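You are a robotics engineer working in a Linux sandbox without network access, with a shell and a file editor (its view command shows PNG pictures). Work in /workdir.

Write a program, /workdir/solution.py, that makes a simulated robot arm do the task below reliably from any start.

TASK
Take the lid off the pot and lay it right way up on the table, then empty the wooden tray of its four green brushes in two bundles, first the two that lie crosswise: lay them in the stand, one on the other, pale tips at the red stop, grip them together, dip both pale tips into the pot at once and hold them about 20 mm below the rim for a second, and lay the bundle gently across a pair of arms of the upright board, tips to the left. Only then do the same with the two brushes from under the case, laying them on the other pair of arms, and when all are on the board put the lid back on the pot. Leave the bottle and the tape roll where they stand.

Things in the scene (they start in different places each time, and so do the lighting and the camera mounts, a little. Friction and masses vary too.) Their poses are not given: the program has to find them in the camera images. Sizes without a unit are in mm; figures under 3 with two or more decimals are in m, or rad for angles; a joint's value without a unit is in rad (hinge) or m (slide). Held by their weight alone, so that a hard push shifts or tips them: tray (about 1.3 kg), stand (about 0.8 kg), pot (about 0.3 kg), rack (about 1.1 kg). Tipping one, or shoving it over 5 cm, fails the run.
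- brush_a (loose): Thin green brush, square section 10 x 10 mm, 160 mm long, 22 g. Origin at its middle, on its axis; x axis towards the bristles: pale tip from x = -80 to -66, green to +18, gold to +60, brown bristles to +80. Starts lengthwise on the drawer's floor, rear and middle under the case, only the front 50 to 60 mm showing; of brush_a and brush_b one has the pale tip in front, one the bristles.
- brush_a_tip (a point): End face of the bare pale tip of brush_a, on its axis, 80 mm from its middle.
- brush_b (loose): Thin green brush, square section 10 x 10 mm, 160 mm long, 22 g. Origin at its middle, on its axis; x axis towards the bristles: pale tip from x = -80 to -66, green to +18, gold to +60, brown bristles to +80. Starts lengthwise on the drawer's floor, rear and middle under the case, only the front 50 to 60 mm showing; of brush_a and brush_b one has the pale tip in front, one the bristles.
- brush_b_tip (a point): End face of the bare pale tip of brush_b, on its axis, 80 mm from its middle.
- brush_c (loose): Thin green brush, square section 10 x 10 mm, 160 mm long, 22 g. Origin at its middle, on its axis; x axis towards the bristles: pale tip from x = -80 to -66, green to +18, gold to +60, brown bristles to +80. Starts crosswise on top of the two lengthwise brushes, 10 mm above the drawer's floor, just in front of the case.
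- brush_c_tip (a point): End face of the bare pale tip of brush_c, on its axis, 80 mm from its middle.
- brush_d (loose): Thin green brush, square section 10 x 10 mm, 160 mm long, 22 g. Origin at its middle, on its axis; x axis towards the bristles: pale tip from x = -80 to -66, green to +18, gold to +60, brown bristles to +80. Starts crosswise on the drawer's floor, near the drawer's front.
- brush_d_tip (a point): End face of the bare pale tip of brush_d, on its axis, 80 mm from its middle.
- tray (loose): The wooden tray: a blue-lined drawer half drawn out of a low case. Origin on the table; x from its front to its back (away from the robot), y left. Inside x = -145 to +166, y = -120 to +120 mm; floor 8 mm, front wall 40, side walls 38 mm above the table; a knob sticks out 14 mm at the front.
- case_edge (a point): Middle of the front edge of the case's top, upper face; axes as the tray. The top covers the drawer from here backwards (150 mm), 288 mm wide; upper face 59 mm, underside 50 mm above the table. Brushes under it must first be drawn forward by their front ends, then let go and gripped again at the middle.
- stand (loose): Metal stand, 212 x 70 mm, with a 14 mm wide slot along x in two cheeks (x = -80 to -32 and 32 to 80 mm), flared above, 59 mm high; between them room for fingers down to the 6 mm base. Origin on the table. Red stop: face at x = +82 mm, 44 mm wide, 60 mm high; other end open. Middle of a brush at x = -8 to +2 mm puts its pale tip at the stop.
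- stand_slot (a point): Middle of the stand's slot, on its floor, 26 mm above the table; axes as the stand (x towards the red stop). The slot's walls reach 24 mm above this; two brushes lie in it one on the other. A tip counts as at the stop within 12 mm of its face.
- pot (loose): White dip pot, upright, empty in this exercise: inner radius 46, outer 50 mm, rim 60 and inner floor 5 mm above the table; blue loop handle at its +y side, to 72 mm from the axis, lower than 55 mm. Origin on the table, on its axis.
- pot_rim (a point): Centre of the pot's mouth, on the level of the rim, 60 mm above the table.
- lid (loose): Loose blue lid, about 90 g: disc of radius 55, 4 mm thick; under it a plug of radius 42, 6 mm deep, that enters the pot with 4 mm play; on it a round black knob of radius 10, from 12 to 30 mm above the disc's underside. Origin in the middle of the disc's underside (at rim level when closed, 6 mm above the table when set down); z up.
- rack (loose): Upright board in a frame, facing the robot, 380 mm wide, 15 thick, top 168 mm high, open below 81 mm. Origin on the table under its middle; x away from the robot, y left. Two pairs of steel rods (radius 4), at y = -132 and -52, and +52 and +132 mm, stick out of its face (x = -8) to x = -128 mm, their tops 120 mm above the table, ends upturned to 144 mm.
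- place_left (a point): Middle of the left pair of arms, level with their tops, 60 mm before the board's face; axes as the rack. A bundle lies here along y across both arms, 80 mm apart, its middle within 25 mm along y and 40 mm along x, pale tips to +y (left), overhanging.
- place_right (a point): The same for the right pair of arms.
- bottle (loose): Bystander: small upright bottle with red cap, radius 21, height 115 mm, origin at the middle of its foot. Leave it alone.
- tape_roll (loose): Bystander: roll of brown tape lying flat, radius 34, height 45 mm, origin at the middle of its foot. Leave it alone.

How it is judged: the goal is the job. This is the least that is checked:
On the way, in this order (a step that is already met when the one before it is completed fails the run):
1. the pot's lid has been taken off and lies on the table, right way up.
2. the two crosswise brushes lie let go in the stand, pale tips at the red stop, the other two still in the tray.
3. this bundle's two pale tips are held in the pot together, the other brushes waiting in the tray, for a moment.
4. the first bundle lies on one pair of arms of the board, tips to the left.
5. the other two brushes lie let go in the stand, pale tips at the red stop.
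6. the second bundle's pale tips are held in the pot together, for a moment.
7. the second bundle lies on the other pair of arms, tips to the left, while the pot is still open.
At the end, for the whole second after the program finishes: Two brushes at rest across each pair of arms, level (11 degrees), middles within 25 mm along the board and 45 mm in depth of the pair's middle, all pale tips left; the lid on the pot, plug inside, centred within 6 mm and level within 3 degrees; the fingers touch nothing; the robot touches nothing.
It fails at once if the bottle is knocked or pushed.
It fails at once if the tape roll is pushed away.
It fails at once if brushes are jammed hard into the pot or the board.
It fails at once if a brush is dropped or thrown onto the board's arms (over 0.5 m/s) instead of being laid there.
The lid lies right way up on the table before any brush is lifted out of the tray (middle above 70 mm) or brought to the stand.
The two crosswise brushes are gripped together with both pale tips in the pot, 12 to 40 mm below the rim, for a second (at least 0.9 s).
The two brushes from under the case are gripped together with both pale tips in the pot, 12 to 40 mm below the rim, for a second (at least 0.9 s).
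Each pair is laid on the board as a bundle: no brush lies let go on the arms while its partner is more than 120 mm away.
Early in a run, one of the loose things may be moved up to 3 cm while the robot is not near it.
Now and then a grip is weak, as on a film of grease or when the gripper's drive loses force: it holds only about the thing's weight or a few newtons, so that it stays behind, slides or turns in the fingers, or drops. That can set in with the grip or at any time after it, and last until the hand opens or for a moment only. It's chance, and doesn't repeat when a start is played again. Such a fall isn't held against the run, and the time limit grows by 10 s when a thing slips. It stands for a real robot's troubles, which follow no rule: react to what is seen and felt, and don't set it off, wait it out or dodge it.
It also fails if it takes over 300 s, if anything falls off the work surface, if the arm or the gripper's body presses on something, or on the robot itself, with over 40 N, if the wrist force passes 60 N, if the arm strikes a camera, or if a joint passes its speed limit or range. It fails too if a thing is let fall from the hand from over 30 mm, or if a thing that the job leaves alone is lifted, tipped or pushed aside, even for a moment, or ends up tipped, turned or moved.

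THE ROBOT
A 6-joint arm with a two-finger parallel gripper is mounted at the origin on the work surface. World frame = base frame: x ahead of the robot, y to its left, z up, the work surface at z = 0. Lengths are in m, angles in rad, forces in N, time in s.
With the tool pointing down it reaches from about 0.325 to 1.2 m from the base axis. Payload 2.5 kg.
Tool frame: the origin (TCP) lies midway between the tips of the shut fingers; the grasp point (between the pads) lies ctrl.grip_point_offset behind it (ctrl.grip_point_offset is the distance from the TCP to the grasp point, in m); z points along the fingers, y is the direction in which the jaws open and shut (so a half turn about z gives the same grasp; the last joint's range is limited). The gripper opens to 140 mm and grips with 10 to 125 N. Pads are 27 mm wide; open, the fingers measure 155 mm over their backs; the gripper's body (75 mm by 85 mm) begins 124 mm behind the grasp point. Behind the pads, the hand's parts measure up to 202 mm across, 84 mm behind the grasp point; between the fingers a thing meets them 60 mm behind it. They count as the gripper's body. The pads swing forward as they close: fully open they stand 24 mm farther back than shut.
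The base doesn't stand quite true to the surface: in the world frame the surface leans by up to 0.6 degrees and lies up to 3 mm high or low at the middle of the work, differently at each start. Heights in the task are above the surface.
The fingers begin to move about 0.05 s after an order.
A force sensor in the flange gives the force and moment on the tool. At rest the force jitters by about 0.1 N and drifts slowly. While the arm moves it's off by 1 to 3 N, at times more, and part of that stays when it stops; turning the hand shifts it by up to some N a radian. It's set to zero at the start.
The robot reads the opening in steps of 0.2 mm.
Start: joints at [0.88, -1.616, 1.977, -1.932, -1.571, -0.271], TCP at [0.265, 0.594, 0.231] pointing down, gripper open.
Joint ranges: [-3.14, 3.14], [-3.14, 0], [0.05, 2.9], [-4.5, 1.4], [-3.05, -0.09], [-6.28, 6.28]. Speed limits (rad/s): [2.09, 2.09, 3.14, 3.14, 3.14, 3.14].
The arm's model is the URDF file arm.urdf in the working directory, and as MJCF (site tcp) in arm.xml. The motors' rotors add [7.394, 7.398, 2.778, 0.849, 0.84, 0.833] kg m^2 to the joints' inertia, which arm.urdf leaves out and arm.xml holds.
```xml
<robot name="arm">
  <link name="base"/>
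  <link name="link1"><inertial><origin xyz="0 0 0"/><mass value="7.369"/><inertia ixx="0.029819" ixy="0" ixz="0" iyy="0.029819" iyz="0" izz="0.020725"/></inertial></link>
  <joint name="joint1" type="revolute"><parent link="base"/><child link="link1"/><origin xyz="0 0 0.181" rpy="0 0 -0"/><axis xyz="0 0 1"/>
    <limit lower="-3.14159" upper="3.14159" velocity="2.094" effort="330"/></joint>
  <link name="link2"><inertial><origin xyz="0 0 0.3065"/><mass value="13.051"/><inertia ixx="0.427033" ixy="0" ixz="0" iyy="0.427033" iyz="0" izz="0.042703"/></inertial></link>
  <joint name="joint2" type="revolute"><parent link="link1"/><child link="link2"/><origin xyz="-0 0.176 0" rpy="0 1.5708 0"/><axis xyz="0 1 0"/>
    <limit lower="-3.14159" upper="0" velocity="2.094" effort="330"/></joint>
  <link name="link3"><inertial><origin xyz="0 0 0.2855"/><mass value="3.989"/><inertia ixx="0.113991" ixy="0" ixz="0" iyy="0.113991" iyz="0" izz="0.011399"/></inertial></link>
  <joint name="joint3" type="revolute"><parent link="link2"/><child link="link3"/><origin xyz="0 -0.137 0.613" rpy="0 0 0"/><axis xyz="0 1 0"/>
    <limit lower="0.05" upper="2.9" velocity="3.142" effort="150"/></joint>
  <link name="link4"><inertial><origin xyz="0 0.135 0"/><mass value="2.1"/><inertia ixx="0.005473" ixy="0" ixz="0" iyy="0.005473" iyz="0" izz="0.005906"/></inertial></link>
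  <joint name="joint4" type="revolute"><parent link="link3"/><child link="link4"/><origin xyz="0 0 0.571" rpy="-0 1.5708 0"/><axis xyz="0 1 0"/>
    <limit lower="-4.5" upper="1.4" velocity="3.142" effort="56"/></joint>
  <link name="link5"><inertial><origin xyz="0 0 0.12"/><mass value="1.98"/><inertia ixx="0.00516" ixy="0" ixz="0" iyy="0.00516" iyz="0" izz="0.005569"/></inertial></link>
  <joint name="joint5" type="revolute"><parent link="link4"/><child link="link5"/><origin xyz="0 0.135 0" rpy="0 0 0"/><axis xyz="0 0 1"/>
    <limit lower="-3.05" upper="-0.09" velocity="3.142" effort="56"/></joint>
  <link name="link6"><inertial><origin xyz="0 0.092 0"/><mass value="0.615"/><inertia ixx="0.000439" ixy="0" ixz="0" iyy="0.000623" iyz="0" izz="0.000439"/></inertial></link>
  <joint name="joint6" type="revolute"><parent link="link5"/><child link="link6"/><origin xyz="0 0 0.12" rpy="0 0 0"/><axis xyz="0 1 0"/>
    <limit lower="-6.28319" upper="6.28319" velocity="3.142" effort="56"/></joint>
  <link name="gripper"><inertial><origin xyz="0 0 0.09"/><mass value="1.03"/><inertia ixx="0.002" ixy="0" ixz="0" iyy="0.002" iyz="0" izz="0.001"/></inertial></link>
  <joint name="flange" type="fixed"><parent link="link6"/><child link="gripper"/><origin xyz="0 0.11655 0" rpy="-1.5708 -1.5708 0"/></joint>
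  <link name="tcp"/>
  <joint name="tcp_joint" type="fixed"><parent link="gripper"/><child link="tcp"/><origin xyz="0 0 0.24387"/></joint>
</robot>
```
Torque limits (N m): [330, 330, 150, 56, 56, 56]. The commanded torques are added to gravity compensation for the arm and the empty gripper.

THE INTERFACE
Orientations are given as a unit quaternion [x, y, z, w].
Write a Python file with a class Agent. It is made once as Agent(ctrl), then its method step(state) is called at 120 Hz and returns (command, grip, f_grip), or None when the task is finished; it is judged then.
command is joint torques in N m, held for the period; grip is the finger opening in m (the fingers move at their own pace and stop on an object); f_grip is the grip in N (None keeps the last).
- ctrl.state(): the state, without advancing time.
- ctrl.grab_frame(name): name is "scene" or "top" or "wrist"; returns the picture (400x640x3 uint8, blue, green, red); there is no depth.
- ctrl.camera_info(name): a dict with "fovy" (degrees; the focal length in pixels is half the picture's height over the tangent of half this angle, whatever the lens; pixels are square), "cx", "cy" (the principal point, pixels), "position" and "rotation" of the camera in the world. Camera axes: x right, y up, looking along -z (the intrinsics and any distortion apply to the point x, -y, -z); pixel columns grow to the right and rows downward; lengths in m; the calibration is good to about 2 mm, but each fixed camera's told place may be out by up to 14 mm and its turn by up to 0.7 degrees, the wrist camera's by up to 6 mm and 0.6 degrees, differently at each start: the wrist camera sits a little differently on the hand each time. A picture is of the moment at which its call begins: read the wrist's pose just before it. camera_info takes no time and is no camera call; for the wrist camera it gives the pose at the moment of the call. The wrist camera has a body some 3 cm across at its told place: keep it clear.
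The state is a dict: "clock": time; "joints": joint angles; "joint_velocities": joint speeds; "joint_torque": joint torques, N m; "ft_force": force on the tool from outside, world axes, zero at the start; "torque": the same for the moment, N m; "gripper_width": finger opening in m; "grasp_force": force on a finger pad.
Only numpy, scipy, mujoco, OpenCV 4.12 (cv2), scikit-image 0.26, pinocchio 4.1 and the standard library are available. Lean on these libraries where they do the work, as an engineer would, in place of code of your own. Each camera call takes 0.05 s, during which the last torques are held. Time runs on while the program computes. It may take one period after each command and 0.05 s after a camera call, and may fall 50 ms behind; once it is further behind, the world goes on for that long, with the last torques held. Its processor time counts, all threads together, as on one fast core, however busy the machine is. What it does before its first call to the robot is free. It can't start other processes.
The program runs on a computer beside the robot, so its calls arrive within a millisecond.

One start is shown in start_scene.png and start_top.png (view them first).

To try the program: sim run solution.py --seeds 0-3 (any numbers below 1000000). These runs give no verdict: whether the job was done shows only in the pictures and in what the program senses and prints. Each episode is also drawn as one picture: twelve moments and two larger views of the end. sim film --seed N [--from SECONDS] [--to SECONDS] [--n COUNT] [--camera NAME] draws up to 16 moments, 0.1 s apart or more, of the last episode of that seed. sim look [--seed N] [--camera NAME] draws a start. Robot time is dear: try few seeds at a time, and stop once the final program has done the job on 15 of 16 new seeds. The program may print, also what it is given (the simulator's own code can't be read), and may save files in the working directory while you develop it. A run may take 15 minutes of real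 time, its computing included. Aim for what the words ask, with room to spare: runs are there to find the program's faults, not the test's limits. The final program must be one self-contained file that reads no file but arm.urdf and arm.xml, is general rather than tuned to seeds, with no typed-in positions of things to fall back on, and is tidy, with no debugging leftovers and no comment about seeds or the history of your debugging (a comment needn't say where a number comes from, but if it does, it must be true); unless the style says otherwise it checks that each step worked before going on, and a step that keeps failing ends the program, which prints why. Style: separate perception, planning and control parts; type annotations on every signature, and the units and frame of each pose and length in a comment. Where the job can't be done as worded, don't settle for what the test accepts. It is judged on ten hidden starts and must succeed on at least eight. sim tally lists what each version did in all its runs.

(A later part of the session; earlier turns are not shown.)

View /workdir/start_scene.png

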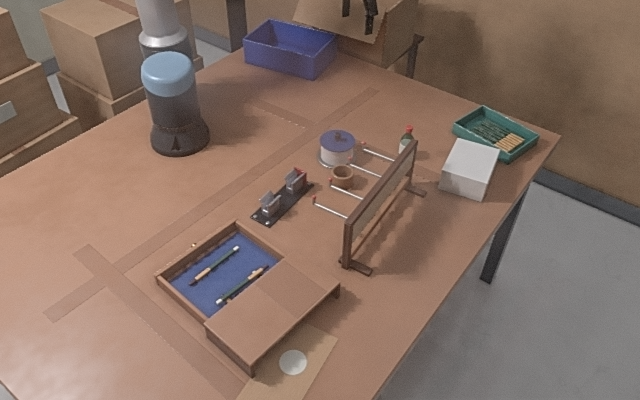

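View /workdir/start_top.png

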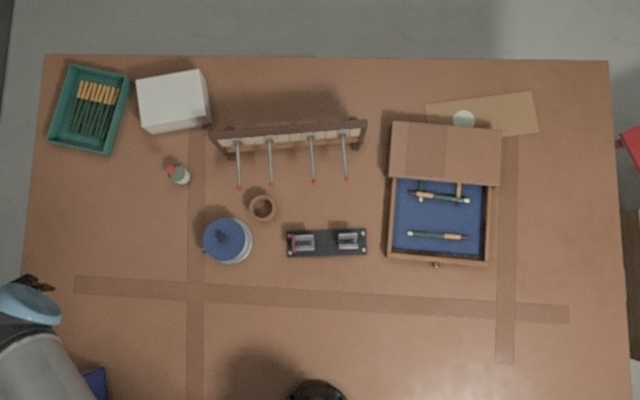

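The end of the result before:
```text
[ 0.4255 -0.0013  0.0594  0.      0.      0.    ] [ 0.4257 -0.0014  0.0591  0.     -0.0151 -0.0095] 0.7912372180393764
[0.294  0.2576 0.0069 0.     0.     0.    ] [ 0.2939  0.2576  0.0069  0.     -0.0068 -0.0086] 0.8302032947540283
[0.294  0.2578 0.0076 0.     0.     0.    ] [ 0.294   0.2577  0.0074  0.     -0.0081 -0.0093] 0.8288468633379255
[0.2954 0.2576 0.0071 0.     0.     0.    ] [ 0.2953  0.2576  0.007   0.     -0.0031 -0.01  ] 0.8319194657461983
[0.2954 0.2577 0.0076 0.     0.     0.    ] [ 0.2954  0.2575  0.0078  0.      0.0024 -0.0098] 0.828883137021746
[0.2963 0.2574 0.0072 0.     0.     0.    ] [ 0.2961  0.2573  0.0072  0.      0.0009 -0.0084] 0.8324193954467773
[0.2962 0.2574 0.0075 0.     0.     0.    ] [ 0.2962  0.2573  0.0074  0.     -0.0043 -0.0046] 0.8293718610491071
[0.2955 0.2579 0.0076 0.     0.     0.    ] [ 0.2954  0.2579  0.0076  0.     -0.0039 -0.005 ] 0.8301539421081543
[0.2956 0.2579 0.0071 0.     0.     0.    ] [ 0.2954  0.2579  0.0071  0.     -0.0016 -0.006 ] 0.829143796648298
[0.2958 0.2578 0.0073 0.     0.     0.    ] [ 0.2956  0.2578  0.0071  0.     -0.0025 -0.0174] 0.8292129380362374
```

```bash
cd /workdir; time sim run dev/run.py --seeds 1; tail -n +15 dev/d/r_49834.txt
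```

```text
seed 1: ran (165.57 s, 9.3 s of it while the program computed)
  peaks (forces smoothed over 0.04 s; joint_speed as a share of its limit): {'wrist_N': 33.7, 'joint_speed': 0.8}
  printed:
    67.8 s: trying to lay two brushes in the stand: the hand bumped into something
    68.1 s: while clearing the hand: the hand bumped into something
    83.6 s: trying to lay two brushes in the stand: the fingers closed to 0.3 mm
    96.3 s: trying to lay two brushes in the stand: the fingers closed to 0.3 mm
    109.0 s: trying to lay two brushes in the stand: the fingers closed to 0.3 mm
    145.1 s: trying to lay two brushes in the stand: the fingers closed to 0.3 mm
    163.6 s: trying to lay two brushes in the stand: the fingers closed to 0.3 mm
    giving up: could not lay two brushes in the stand in 6 tries
    id 49834 table [ 0.      0.      0.0055  0.      0.0091 -0.0037]
seed 1 drawn, picture: /workdir/pics/film_9_1.png
1 run
14.98 [8] creep True [ 0.2932  0.2572  0.0019  1.5708 -0.      0.    ] w=0.0
15.29 [8] >> take_lid_off
17.88 [10] fit_outline lid [ 0.4255 -0.0013  0.0589  0.      0.      0.    ] q=0.80 cpu 0.07
17.88 [10] fit_outline lid [ 0.4256 -0.0013  0.0589  0.     -0.0231 -0.0078] q=0.79 cpu 0.02
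19.77 [10] creep False [ 0.4256 -0.0013  0.069   1.5708  0.      0.    ] w=45.0
20.10 [10] grip None [ 0.4256 -0.0013  0.069   1.5708  0.      0.    ] w=17.2
20.43 [10] >> set_aside
20.43 [10] free_spot [0.2932 0.2572 0.    ] cpu 0.07
23.98 [10] creep False [0.2932 0.2572 0.017  1.5708 0.     0.    ] w=17.2
24.44 [10] creep True [0.2932 0.2572 0.0158 1.5708 0.     0.    ] w=17.2
26.77 [12] fit_outline lid [0.2938 0.2572 0.0068 0.     0.     0.    ] q=0.82 cpu 0.08
26.77 [12] fit_outline lid [ 0.2937  0.2573  0.0068  0.      0.0027 -0.0023] q=0.83 cpu 0.02
26.77 [12] >> process_bundle
28.33 [14] fit_outline stand [0.4359 0.2337 0.     1.758  0.     0.    ] q=0.78 cpu 0.03
28.49 [14] fit_brush [0.6408 0.3542 0.1055 0.2801 0.1123 0.    ] s=6.2 [ 9.4125 16.    ] cpu 0.02
28.49 [14] fit_brush [0.5742 0.3902 0.051  1.989  0.5687 0.    ] s=3.3 [4.8839 8.    ] cpu 0.02
28.49 [14] find_brushes 1 cpu 0.15
28.73 [14] >> add_brush
30.22 [16] fit_outline bottle [0.6112 0.3637 0.     0.     0.     0.    ] q=0.84 cpu 0.01
30.38 [16] fit_brush [ 0.5604  0.3957 -0.0298  2.7535  0.3322  0.    ] s=2.6 [ 5.4007 14.    ] cpu 0.02
30.38 [16] find_brushes 0 cpu 0.14
33.69 [18] fit_outline tray [ 0.5454 -0.2771  0.      0.1017  0.      0.    ] q=0.34 cpu 0.02
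33.85 [18] fit_brush [ 0.4558 -0.2983  0.0118 -1.3971 -0.0129  0.    ] s=70.8 [ 94.0048 116.    ] cpu 0.02
33.85 [18] fit_brush [ 0.5576 -0.2814  0.0219  1.6456 -0.0228  0.    ] s=68.7 [ 91.928 116.   ] cpu 0.02
33.85 [18] fit_brush [ 0.6137 -0.2323  0.0072  0.0997  0.0318  0.    ] s=25.6 [32.8288 36.    ] cpu 0.02
33.85 [18] fit_brush [ 0.6195 -0.3153  0.0166 -3.0312 -0.093   0.    ] s=15.0 [20.9909 30.    ] cpu 0.03
33.85 [18] fit_brush [ 0.4613 -0.3133  0.03    1.7551  0.1473  0.    ] s=-0.2 [ 2.4374 13.    ] cpu 0.02
33.85 [18] find_brushes 4 cpu 0.29
34.22 [18] plan_grasp (array([ 0.5576, -0.2814,  0.02  , -1.496 ,  0.    ,  0.    ]), 0.024, np.float64(-5.551115123125783e-17), 1) cpu 0.00
38.29 [18] creep False [ 0.5576 -0.2814  0.02   -1.496   0.      0.    ] w=24.0
38.58 [18] grip None [ 0.5576 -0.2814  0.02   -1.496   0.      0.    ] w=7.1
39.02 [18] >> lay_in_stand
42.89 [19] find_held_brush [-0.0011 -0.      0.     -0.      0.0016  0.    ] q=0.90 cpu 0.02
44.12 [19] creep False [0.4365 0.2307 0.03   1.758  0.     0.    ] w=7.1
44.39 [19] creep True [0.4365 0.2307 0.0296 1.758  0.     0.    ] w=7.1
46.49 [21] fit_outline stand [0.436  0.2338 0.     1.7567 0.     0.    ] q=0.78 cpu 0.03
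46.65 [21] fit_brush [ 0.4367  0.2307  0.0297 -1.3855 -0.1006  0.    ] s=39.2 [57.9878 94.    ] cpu 0.02
46.65 [21] fit_brush [0.4407 0.2436 0.0895 1.7476 0.09   0.    ] s=9.9 [18.2977 42.    ] cpu 0.02
46.65 [21] fit_brush [ 0.4252  0.2174  0.0584 -1.3779 -0.0102  0.    ] s=7.6 [21.0207 67.    ] cpu 0.02
46.65 [21] fit_brush [ 0.6501  0.3567  0.1013  0.2441 -0.1679  0.    ] s=6.0 [ 9.5941 18.    ] cpu 0.02
46.65 [21] fit_brush [ 0.4538  0.2228  0.0694 -1.3641 -0.0439  0.    ] s=4.7 [11.4974 34.    ] cpu 0.02
46.65 [21] fit_brush [0.6206 0.3447 0.1033 0.4775 0.7642 0.    ] s=2.9 [4.3096 7.    ] cpu 0.02
46.65 [21] find_brushes 3 cpu 0.30
46.99 [21] >> add_brush
48.72 [23] fit_outline bottle [0.6113 0.3638 0.     0.     0.     0.    ] q=0.84 cpu 0.01
48.88 [23] fit_brush [ 0.6075  0.4183 -0.0346  1.7474  0.3636  0.    ] s=2.9 [ 5.2817 12.    ] cpu 0.02
48.88 [23] find_brushes 0 cpu 0.13
50.95 [25] fit_brush [ 0.4367  0.2305  0.0302 -1.3799 -0.0639  0.    ] s=39.9 [58.2685 92.    ] cpu 0.02
50.95 [25] fit_brush [ 0.4338  0.2252  0.0966 -1.475   0.4285  0.    ] s=9.3 [22.5312 66.    ] cpu 0.02
50.95 [25] fit_brush [ 0.4518  0.2186  0.0543 -1.3617 -0.0851  0.    ] s=5.6 [15.9512 52.    ] cpu 0.02
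50.95 [25] fit_brush [0.6565 0.3797 0.0342 0.3793 0.1219 0.    ] s=4.9 [ 8.2793 17.    ] cpu 0.02
50.95 [25] fit_brush [ 0.4193  0.2434  0.065   1.7724 -0.1141  0.    ] s=6.2 [13.0461 34.    ] cpu 0.02
50.95 [25] fit_brush [ 0.555   0.3979  0.1354  2.1985 -0.1504  0.    ] s=3.0 [4.2386 6.    ] cpu 0.02
50.95 [25] find_brushes 2 cpu 0.31
53.08 [27] fit_outline bottle [0.6114 0.3638 0.     0.     0.     0.    ] q=0.86 cpu 0.00
53.24 [27] fit_brush [ 0.5645  0.3898 -0.0224  2.6761  0.3525  0.    ] s=2.9 [ 6.7445 19.    ] cpu 0.02
53.24 [27] find_brushes 0 cpu 0.13
55.40 [29] fit_brush [ 0.4367  0.2306  0.0291 -1.384  -0.0532  0.    ] s=39.0 [57.3583 92.    ] cpu 0.03
55.40 [29] fit_brush [ 0.4462  0.2488  0.0556  1.7606 -0.0098  0.    ] s=5.8 [21.2203 77.    ] cpu 0.02
55.40 [29] fit_brush [ 0.6513  0.3685  0.0795  0.2132 -0.6887  0.    ] s=4.9 [ 7.4985 13.    ] cpu 0.02
55.40 [29] fit_brush [ 0.4203  0.2443  0.058   1.7632 -0.0112  0.    ] s=5.7 [23.5383 89.    ] cpu 0.02
55.40 [29] fit_brush [ 0.4467  0.2356  0.0562  1.8024 -0.064   0.    ] s=8.0 [10.62 13.  ] cpu 0.02
55.40 [29] fit_brush [ 0.4119  0.2035 -0.0161  1.8549  0.2198  0.    ] s=6.4 [11.3707 25.    ] cpu 0.02
55.40 [29] find_brushes 4 cpu 0.41
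57.62 [31] fit_outline bottle [0.6114 0.364  0.     0.     0.     0.    ] q=0.85 cpu 0.01
57.78 [31] fit_brush [ 0.5918  0.3884 -0.0218  2.3395  0.7748  0.    ] s=3.6 [ 7.4153 19.    ] cpu 0.02
57.78 [31] find_brushes 0 cpu 0.11
61.14 [33] fit_outline tray [ 0.5457 -0.2775  0.      0.1089  0.      0.    ] q=0.35 cpu 0.02
61.30 [33] fit_brush [ 0.4559 -0.2982  0.0127 -1.3924 -0.0364  0.    ] s=70.6 [ 93.7621 116.    ] cpu 0.02
61.30 [33] fit_brush [ 0.6138 -0.2325  0.0078  0.098   0.0332  0.    ] s=36.5 [46.8788 52.    ] cpu 0.02
61.30 [33] fit_brush [ 0.6215 -0.3152  0.0158 -3.0194  0.0462  0.    ] s=22.4 [31.6275 46.    ] cpu 0.02
61.30 [33] fit_brush [ 0.4602 -0.3137  0.0316  1.7583  0.1361  0.    ] s=0.1 [ 2.6507 13.    ] cpu 0.02
61.30 [33] find_brushes 3 cpu 0.22
61.58 [33] plan_grasp (array([ 0.4559, -0.2982,  0.01  ,  1.7492,  0.    ,  0.    ]), 0.024, np.float64(-5.551115123125783e-17), 1) cpu 0.00
63.70 [33] creep False [ 0.4559 -0.2982  0.01    1.7492  0.      0.    ] w=24.0
63.98 [33] grip None [ 0.4559 -0.2982  0.01    1.7492  0.      0.    ] w=7.1
64.46 [33] >> lay_in_stand
67.15 [34] find_held_brush [ 0.001  -0.     -0.      0.      0.0122  0.    ] q=0.73 cpu 0.01
67.77 [34] !!! 67.8 s: trying to lay two brushes in the stand: the hand bumped into something
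67.77 [34] >> clear_hand
67.77 [34] >> set_aside
67.77 [34] free_spot [0.3512 0.4426 0.    ] cpu 0.07
68.09 [34] !!! 68.1 s: while clearing the hand: the hand bumped into something
68.09 [34] >> set_aside
68.09 [34] free_spot [0.3512 0.4426 0.    ] cpu 0.05
71.65 [34] creep False [0.3512 0.4436 0.004  1.5708 0.     0.    ] w=7.1
71.98 [34] creep True [0.3512 0.4436 0.0033 1.5708 0.     0.    ] w=7.1
74.64 [36] fit_outline stand [0.4363 0.2339 0.     1.7583 0.     0.    ] q=0.78 cpu 0.05
74.80 [36] fit_brush [ 0.4371  0.2309  0.0293 -1.3857 -0.0854  0.    ] s=39.8 [57.7647 90.    ] cpu 0.05
74.80 [36] fit_brush [ 0.4256  0.2181  0.058  -1.3798  0.0222  0.    ] s=5.8 [23.594 89.   ] cpu 0.04
74.80 [36] fit_brush [0.442  0.2432 0.0867 1.7583 0.0297 0.    ] s=9.6 [18.1817 43.    ] cpu 0.04
74.80 [36] fit_brush [0.6392 0.3583 0.0972 0.3329 0.194  0.    ] s=6.1 [ 9.3081 16.    ] cpu 0.03
74.80 [36] fit_brush [ 0.4256  0.2322  0.0449 -1.3229  0.0928  0.    ] s=5.6 [ 8.1773 13.    ] cpu 0.04
74.80 [36] fit_brush [ 0.4527  0.2208  0.0751 -1.3163  0.0773  0.    ] s=3.2 [ 7.244 20.   ] cpu 0.05
74.80 [36] find_brushes 4 cpu 0.57
75.38 [36] >> add_brush
77.08 [38] fit_outline bottle [0.6113 0.3639 0.     0.     0.     0.    ] q=0.84 cpu 0.01
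77.24 [38] fit_brush [ 0.6405  0.2983 -0.0503 -1.1969  0.6069  0.    ] s=2.4 [4.2491 9.    ] cpu 0.02
77.24 [38] find_brushes 0 cpu 0.13
79.28 [40] fit_brush [ 0.4371  0.2303  0.0279 -1.3824 -0.0482  0.    ] s=38.2 [56.3681 91.    ] cpu 0.02
79.28 [40] fit_brush [0.4419 0.2448 0.0908 1.755  0.0253 0.    ] s=11.1 [19.5394 42.    ] cpu 0.02
79.28 [40] fit_brush [ 0.4255  0.2193  0.0582 -1.3821  0.0227  0.    ] s=7.7 [20.4531 64.    ] cpu 0.02
79.28 [40] fit_brush [ 0.6479  0.3582  0.1057  0.3046 -0.0265  0.    ] s=4.9 [10.0824 26.    ] cpu 0.03
79.28 [40] fit_brush [0.6093 0.4185 0.0214 1.7277 0.2805 0.    ] s=3.5 [4.6955 6.    ] cpu 0.05
79.28 [40] find_brushes 2 cpu 0.31
79.64 [40] plan_grasp (array([ 0.4419,  0.2448,  0.0878, -1.3866, -0.0253,  0.    ]), 0.024, np.float64(-5.551115123125783e-17), 1) cpu 0.01
83.44 [40] creep False [ 0.4419  0.2448  0.0878 -1.3866 -0.0253  0.    ] w=24.0
83.62 [40] !!! 83.6 s: trying to lay two brushes in the stand: the fingers closed to 0.3 mm
83.62 [40] >> clear_hand
87.49 [42] fit_outline stand [0.4363 0.234  0.     1.758  0.     0.    ] q=0.78 cpu 0.04
87.65 [42] fit_brush [ 0.4371  0.2306  0.0285 -1.3848 -0.0655  0.    ] s=38.7 [56.9372 91.    ] cpu 0.03
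87.65 [42] fit_brush [ 0.442   0.2429  0.0867  1.7678 -0.0187  0.    ] s=8.6 [17.772 46.   ] cpu 0.02
87.65 [42] fit_brush [ 0.4255  0.2179  0.0583 -1.3767  0.0243  0.    ] s=7.6 [21.4427 69.    ] cpu 0.02
87.65 [42] fit_brush [0.6254 0.3492 0.1136 0.3582 0.4158 0.    ] s=6.9 [10.2922 17.    ] cpu 0.02
87.65 [42] fit_brush [ 0.4507  0.2193  0.0687 -1.2813 -0.0082  0.    ] s=3.6 [ 7.1673 18.    ] cpu 0.02
87.65 [42] find_brushes 2 cpu 0.33
88.06 [42] >> add_brush
89.74 [44] fit_outline bottle [0.6112 0.3639 0.     0.     0.     0.    ] q=0.84 cpu 0.01
89.90 [44] fit_brush [ 0.5868  0.4057 -0.0306  2.2583  0.5216  0.    ] s=3.3 [ 5.2665 10.    ] cpu 0.02
89.90 [44] find_brushes 0 cpu 0.11
91.92 [46] fit_brush [ 0.4371  0.2307  0.0298 -1.3891 -0.1034  0.    ] s=38.6 [57.1919 93.    ] cpu 0.02
91.92 [46] fit_brush [0.4379 0.1416 0.0561 1.7002 0.0327 0.    ] s=5.2 [18.3948 66.    ] cpu 0.02
91.92 [46] fit_brush [0.4417 0.2455 0.0919 1.7444 0.0774 0.    ] s=10.8 [19.3586 43.    ] cpu 0.02
91.92 [46] fit_brush [ 0.6463  0.3585  0.11    0.3205 -0.0167  0.    ] s=4.6 [ 9.8162 26.    ] cpu 0.02
91.92 [46] fit_brush [ 0.4505  0.2191  0.0616 -1.2694 -0.124   0.    ] s=3.6 [ 7.1565 18.    ] cpu 0.02
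91.92 [46] find_brushes 2 cpu 0.27
92.28 [46] plan_grasp (array([ 0.4418,  0.2452,  0.0889, -1.3972, -0.0774,  0.    ]), 0.024, np.float64(-5.551115123125783e-17), 1) cpu 0.00
96.09 [46] creep False [ 0.4418  0.2452  0.0889 -1.3972 -0.0774  0.    ] w=24.0
96.27 [46] !!! 96.3 s: trying to lay two brushes in the stand: the fingers closed to 0.3 mm
96.27 [46] >> clear_hand
100.15 [48] fit_outline stand [0.4362 0.234  0.     1.7578 0.     0.    ] q=0.78 cpu 0.03
100.31 [48] fit_brush [ 0.437   0.2309  0.0299 -1.385  -0.0996  0.    ] s=39.6 [58.1598 93.    ] cpu 0.02
100.31 [48] fit_brush [0.6541 0.3693 0.0567 0.2796 0.0684 0.    ] s=5.8 [ 8.6488 14.    ] cpu 0.02
100.31 [48] fit_brush [ 0.4255  0.2178  0.0578 -1.3785 -0.0005  0.    ] s=5.7 [23.5126 89.    ] cpu 0.02
100.31 [48] fit_brush [0.4368 0.2184 0.0177 2.0344 0.5476 0.    ] s=8.4 [13.4114 25.    ] cpu 0.02
100.31 [48] fit_brush [ 0.6482  0.3665  0.1002  0.4951 -0.0454  0.    ] s=3.6 [ 5.7922 11.    ] cpu 0.02
100.31 [48] find_brushes 3 cpu 0.28
100.66 [48] >> add_brush
102.41 [50] fit_outline bottle [0.6115 0.3639 0.     0.     0.     0.    ] q=0.85 cpu 0.01
102.57 [50] fit_brush [ 0.5881  0.4064 -0.0278  2.0965  0.4695  0.    ] s=3.0 [ 6.1737 16.    ] cpu 0.02
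102.57 [50] find_brushes 0 cpu 0.12
104.67 [52] fit_brush [ 0.4371  0.2309  0.0308 -1.3854 -0.0757  0.    ] s=40.0 [58.8215 94.    ] cpu 0.02
104.67 [52] fit_brush [0.4424 0.243  0.087  1.7507 0.0876 0.    ] s=8.8 [16.4229 38.    ] cpu 0.02
104.67 [52] fit_brush [ 0.4203  0.2446  0.0585  1.7565 -0.0051  0.    ] s=7.4 [21.9552 73.    ] cpu 0.02
104.67 [52] fit_brush [0.6369 0.3689 0.0672 0.4641 0.3585 0.    ] s=6.0 [ 8.8236 14.    ] cpu 0.02
104.67 [52] fit_brush [ 0.4539  0.2235  0.0684 -1.3572 -0.0566  0.    ] s=4.0 [10.7925 34.    ] cpu 0.02
104.67 [52] find_brushes 3 cpu 0.29
105.00 [52] plan_grasp (array([ 0.4424,  0.2427,  0.084 , -1.3909, -0.0876,  0.    ]), 0.024, np.float64(-5.551115123125783e-17), 1) cpu 0.00
108.82 [52] creep False [ 0.4424  0.2427  0.084  -1.3909 -0.0876  0.    ] w=24.0
108.99 [52] !!! 109.0 s: trying to lay two brushes in the stand: the fingers closed to 0.3 mm
108.99 [52] >> clear_hand
112.88 [54] fit_outline stand [0.4363 0.2341 0.     1.7568 0.     0.    ] q=0.78 cpu 0.05
113.03 [54] fit_brush [ 0.437   0.2308  0.0292 -1.3855 -0.0748  0.    ] s=39.5 [57.2549 89.    ] cpu 0.04
113.03 [54] fit_brush [ 0.4259  0.2177  0.0576 -1.3812  0.0088  0.    ] s=5.7 [23.4635 89.    ] cpu 0.05
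113.03 [54] fit_brush [ 0.4416  0.2429  0.0878  1.765  -0.0054  0.    ] s=9.5 [17.8733 42.    ] cpu 0.04
113.03 [54] fit_brush [0.6496 0.3683 0.0571 0.3069 0.1925 0.    ] s=6.1 [ 8.8669 14.    ] cpu 0.04
113.03 [54] fit_brush [ 0.4546  0.2235  0.0698 -1.3709 -0.0271  0.    ] s=5.1 [11.92 34.  ] cpu 0.02
113.03 [54] fit_brush [ 0.6469  0.3798  0.0914  0.6113 -0.5649  0.    ] s=3.3 [4.7204 7.    ] cpu 0.02
113.03 [54] find_brushes 3 cpu 0.59
113.45 [54] >> add_brush
114.68 [56] fit_brush [ 0.4371  0.2306  0.0278 -1.3872 -0.0792  0.    ] s=37.9 [55.5404 88.    ] cpu 0.03
114.68 [56] fit_brush [ 0.4387  0.2494  0.0748  1.6778 -0.4114  0.    ] s=4.0 [10.0271 30.    ] cpu 0.02
114.68 [56] fit_brush [ 0.4207  0.2442  0.0585  1.7623 -0.0139  0.    ] s=7.6 [22.4288 74.    ] cpu 0.02
114.68 [56] fit_brush [ 0.4498  0.2169  0.0581 -1.2777  0.0572  0.    ] s=6.9 [13.9207 35.    ] cpu 0.02
114.68 [56] fit_brush [0.6473 0.358  0.1038 0.2955 0.0039 0.    ] s=4.9 [10.1464 26.    ] cpu 0.02
114.68 [56] fit_brush [ 0.5629  0.4024  0.1045  2.1066 -0.193   0.    ] s=3.4 [4.6038 6.    ] cpu 0.02
114.68 [56] find_brushes 1 cpu 0.37
114.97 [56] plan_grasp (array([0.4372, 0.2304, 0.0248, 1.7544, 0.0792, 0.    ]), 0.024, np.float64(-5.551115123125783e-17), 1) cpu 0.00
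116.87 [56] creep False [0.4372 0.2304 0.0248 1.7544 0.0792 0.    ] w=24.0
117.15 [56] grip None [0.4372 0.2304 0.0248 1.7544 0.0792 0.    ] w=7.4
117.58 [56] >> set_aside
117.58 [56] free_spot [0.2172 0.3536 0.    ] cpu 0.05
121.03 [56] creep True [0.2172 0.3536 0.004  1.5708 0.     0.    ] w=7.4
123.22 [58] fit_outline bottle [0.5509 0.3431 0.     0.     0.     0.    ] q=0.09 cpu 0.01
123.38 [58] fit_brush [ 0.2172  0.3536  0.0056 -1.567  -0.0273  0.    ] s=60.0 [ 83.1891 116.    ] cpu 0.03
123.38 [58] fit_brush [ 0.3514  0.4439  0.0063 -1.5708  0.0009  0.    ] s=38.7 [53.861 76.   ] cpu 0.02
123.38 [58] fit_brush [ 0.3506  0.5528  0.015  -1.574   0.      0.    ] s=0.0 [0. 0.] cpu 0.03
123.38 [58] find_brushes 2 cpu 0.24
123.62 [58] plan_grasp (array([0.2172, 0.3536, 0.002 , 1.5746, 0.    , 0.    ]), 0.024, np.float64(-5.551115123125783e-17), 1) cpu 0.00
125.79 [58] creep False [ 0.2172  0.3536  0.002   1.5746 -0.      0.    ] w=24.0
126.08 [58] grip None [ 0.2172  0.3536  0.002   1.5746 -0.      0.    ] w=7.3
126.58 [58] >> lay_in_stand
127.75 [59] find_held_brush [-0.0011 -0.      0.      0.      0.0018  0.    ] q=0.90 cpu 0.02
128.98 [59] creep False [0.4369 0.231  0.03   1.7568 0.     0.    ] w=7.3
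129.68 [59] creep True [0.4369 0.231  0.0278 1.7568 0.     0.    ] w=7.3
131.79 [61] fit_outline stand [0.4363 0.234  0.     1.7586 0.     0.    ] q=0.78 cpu 0.04
131.95 [61] fit_brush [ 0.4369  0.2314  0.0295 -1.3874 -0.1059  0.    ] s=38.0 [56.609 93.   ] cpu 0.03
131.95 [61] fit_brush [0.4361 0.2388 0.1232 1.7555 0.0054 0.    ] s=15.2 [30.423 76.   ] cpu 0.03
131.95 [61] fit_brush [ 0.6486  0.3581  0.0988  0.3069 -0.0331  0.    ] s=6.2 [ 9.8184 18.    ] cpu 0.02
131.95 [61] fit_brush [ 0.4546  0.2235  0.0723 -1.3661 -0.0426  0.    ] s=6.0 [11.9934 30.    ] cpu 0.02
131.95 [61] fit_brush [0.4186 0.2428 0.0752 1.7691 0.0569 0.    ] s=5.1 [11.484 32.   ] cpu 0.02
131.95 [61] fit_brush [ 0.4493  0.2051  0.0302  1.9593 -0.3642  0.    ] s=3.7 [5.2593 8.    ] cpu 0.02
131.95 [61] find_brushes 2 cpu 0.37
132.39 [61] >> add_brush
134.12 [63] fit_outline bottle [0.6114 0.3638 0.     0.     0.     0.    ] q=0.84 cpu 0.00
134.28 [63] fit_brush [ 0.57    0.391  -0.0222  2.4917  0.4301  0.    ] s=2.0 [ 4.1529 11.    ] cpu 0.02
134.28 [63] find_brushes 0 cpu 0.12
136.36 [65] fit_brush [ 0.4372  0.2314  0.029  -1.3858 -0.0818  0.    ] s=38.3 [56.0569 89.    ] cpu 0.02
136.36 [65] fit_brush [ 0.4521  0.2234  0.0539 -1.3704  0.0032  0.    ] s=7.0 [21.6389 73.    ] cpu 0.02
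136.36 [65] fit_brush [ 0.4327  0.223   0.0908 -1.3991  0.134   0.    ] s=6.4 [16.4403 50.    ] cpu 0.02
136.36 [65] fit_brush [ 0.4191  0.2414  0.07    1.7731 -0.0443  0.    ] s=5.7 [12.7253 35.    ] cpu 0.02
136.36 [65] fit_brush [0.642  0.3686 0.0568 0.3971 0.3405 0.    ] s=5.5 [ 8.5472 15.    ] cpu 0.02
136.36 [65] fit_brush [ 0.6705  0.3903  0.0369  0.6405 -0.1977  0.    ] s=2.4 [ 4.9728 13.    ] cpu 0.02
136.36 [65] find_brushes 2 cpu 0.30
138.47 [67] fit_outline bottle [0.6114 0.3639 0.     0.     0.     0.    ] q=0.85 cpu 0.01
138.62 [67] fit_brush [ 0.6622  0.4114 -0.0428  0.5787  0.4031  0.    ] s=0.9 [1.7434 4.    ] cpu 0.02
138.62 [67] find_brushes 0 cpu 0.11
140.70 [69] fit_brush [ 0.4368  0.2314  0.0291 -1.3885 -0.1114  0.    ] s=37.7 [56.1269 92.    ] cpu 0.02
140.70 [69] fit_brush [0.4419 0.2449 0.0907 1.7529 0.0443 0.    ] s=10.5 [19.4642 45.    ] cpu 0.02
140.70 [69] fit_brush [ 0.4275  0.2209  0.0685 -1.4244  0.1856  0.    ] s=7.1 [17.077 50.   ] cpu 0.02
140.70 [69] fit_brush [ 0.6483  0.3588  0.1093  0.3126 -0.095   0.    ] s=5.1 [10.0629 25.    ] cpu 0.02
140.70 [69] fit_brush [ 0.4597  0.2098 -0.0121  1.7954  0.3218  0.    ] s=4.6 [ 8.8217 21.    ] cpu 0.02
140.70 [69] fit_brush [0.6074 0.4198 0.0398 1.6885 0.1132 0.    ] s=3.5 [4.721 6.   ] cpu 0.02
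140.70 [69] find_brushes 3 cpu 0.30
141.10 [69] plan_grasp (array([ 0.4419,  0.2447,  0.0877, -1.3886, -0.0443,  0.    ]), 0.024, np.float64(-5.551115123125783e-17), 1) cpu 0.00
144.90 [69] creep False [ 0.4419  0.2447  0.0877 -1.3886 -0.0443  0.    ] w=24.0
145.07 [69] !!! 145.1 s: trying to lay two brushes in the stand: the fingers closed to 0.3 mm
145.07 [69] >> clear_hand
148.95 [71] fit_outline stand [0.4363 0.2341 0.     1.7586 0.     0.    ] q=0.78 cpu 0.04
149.11 [71] fit_brush [ 0.437   0.2312  0.0277 -1.39   -0.0525  0.    ] s=37.2 [54.9652 89.    ] cpu 0.02
149.11 [71] fit_brush [ 0.4464  0.2504  0.0534  1.766  -0.0507  0.    ] s=5.9 [20.9181 75.    ] cpu 0.02
149.11 [71] fit_brush [ 0.4255  0.2186  0.0565 -1.3782  0.0113  0.    ] s=5.6 [23.553 90.   ] cpu 0.02
149.11 [71] fit_brush [0.6392 0.3689 0.0702 0.4163 0.3058 0.    ] s=6.3 [ 9.1211 14.    ] cpu 0.02
149.11 [71] fit_brush [0.4497 0.2361 0.0466 1.773  0.1104 0.    ] s=9.5 [12.6777 16.    ] cpu 0.02
149.11 [71] fit_brush [ 0.645   0.3638  0.1217  0.4945 -0.1906  0.    ] s=4.2 [ 6.5628 12.    ] cpu 0.02
149.11 [71] find_brushes 4 cpu 0.35
149.53 [71] >> add_brush
151.27 [73] fit_outline bottle [0.6113 0.3638 0.     0.     0.     0.    ] q=0.84 cpu 0.01
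151.43 [73] fit_brush [ 0.6403  0.4328 -0.0346  1.305   0.3292  0.    ] s=2.3 [ 4.9365 13.    ] cpu 0.02
151.43 [73] find_brushes 0 cpu 0.11
152.86 [75] fit_outline bottle [0.6113 0.3638 0.     0.     0.     0.    ] q=0.85 cpu 0.01
153.02 [75] fit_brush [ 0.5731  0.3976 -0.0277  2.4682  0.4266  0.    ] s=3.1 [ 6.3455 16.    ] cpu 0.02
153.02 [75] find_brushes 0 cpu 0.12
154.86 [77] fit_brush [ 0.4368  0.2314  0.0297 -1.3866 -0.1042  0.    ] s=37.0 [55.3623 92.    ] cpu 0.03
154.86 [77] fit_brush [ 0.4255  0.2183  0.054  -1.3832 -0.0183  0.    ] s=5.9 [23.8685 90.    ] cpu 0.04
154.86 [77] fit_brush [ 0.6665  0.3855 -0.0024  0.2593  0.1187  0.    ] s=5.1 [ 7.9218 14.    ] cpu 0.03
154.86 [77] fit_brush [ 0.4515  0.2162  0.0642 -1.3456  0.2006  0.    ] s=6.1 [17.3171 56.    ] cpu 0.02
154.86 [77] fit_brush [0.646  0.3676 0.0958 0.4814 0.0587 0.    ] s=4.9 [ 6.9399 10.    ] cpu 0.02
154.86 [77] fit_brush [ 0.4263  0.2313  0.0494 -1.3199  0.0879  0.    ] s=4.7 [ 7.6514 15.    ] cpu 0.02
154.86 [77] find_brushes 4 cpu 0.40
157.04 [79] fit_outline bottle [0.6114 0.3638 0.     0.     0.     0.    ] q=0.85 cpu 0.01
157.20 [79] fit_brush [ 0.5746  0.3189 -0.0325  3.7915  0.4536  0.    ] s=2.5 [ 5.7483 16.    ] cpu 0.03
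157.20 [79] find_brushes 0 cpu 0.13
159.26 [81] fit_brush [ 0.4371  0.2314  0.03   -1.3865 -0.1019  0.    ] s=37.5 [56.1278 93.    ] cpu 0.03
159.26 [81] fit_brush [0.4421 0.2451 0.0905 1.7535 0.0383 0.    ] s=10.3 [18.9397 43.    ] cpu 0.03
159.26 [81] fit_brush [0.4202 0.2452 0.0561 1.762  0.0037 0.    ] s=7.8 [22.618 74.   ] cpu 0.03
159.26 [81] fit_brush [0.6458 0.3581 0.1008 0.3262 0.1038 0.    ] s=5.3 [10.8825 28.    ] cpu 0.03
159.26 [81] fit_brush [ 0.4539  0.223   0.0664 -1.3493 -0.1804  0.    ] s=4.8 [11.5645 34.    ] cpu 0.03
159.26 [81] fit_brush [ 0.5782  0.4123  0.0312  2.1948 -0.0524  0.    ] s=3.1 [4.3144 6.    ] cpu 0.03
159.26 [81] find_brushes 2 cpu 0.48
159.64 [81] plan_grasp (array([ 0.4422,  0.245 ,  0.0875, -1.3881, -0.0383, -0.    ]), 0.024, np.float64(-5.551115123125783e-17), 1) cpu 0.00
163.44 [81] creep False [ 0.4422  0.245   0.0875 -1.3881 -0.0383 -0.    ] w=24.0
163.62 [81] !!! 163.6 s: trying to lay two brushes in the stand: the fingers closed to 0.3 mm
163.62 [81] >> clear_hand
164.09 [81] !!! giving up: could not lay two brushes in the stand in 6 tries

real	3m0.645s
user	0m0.023s
sys	0m0.008s
```

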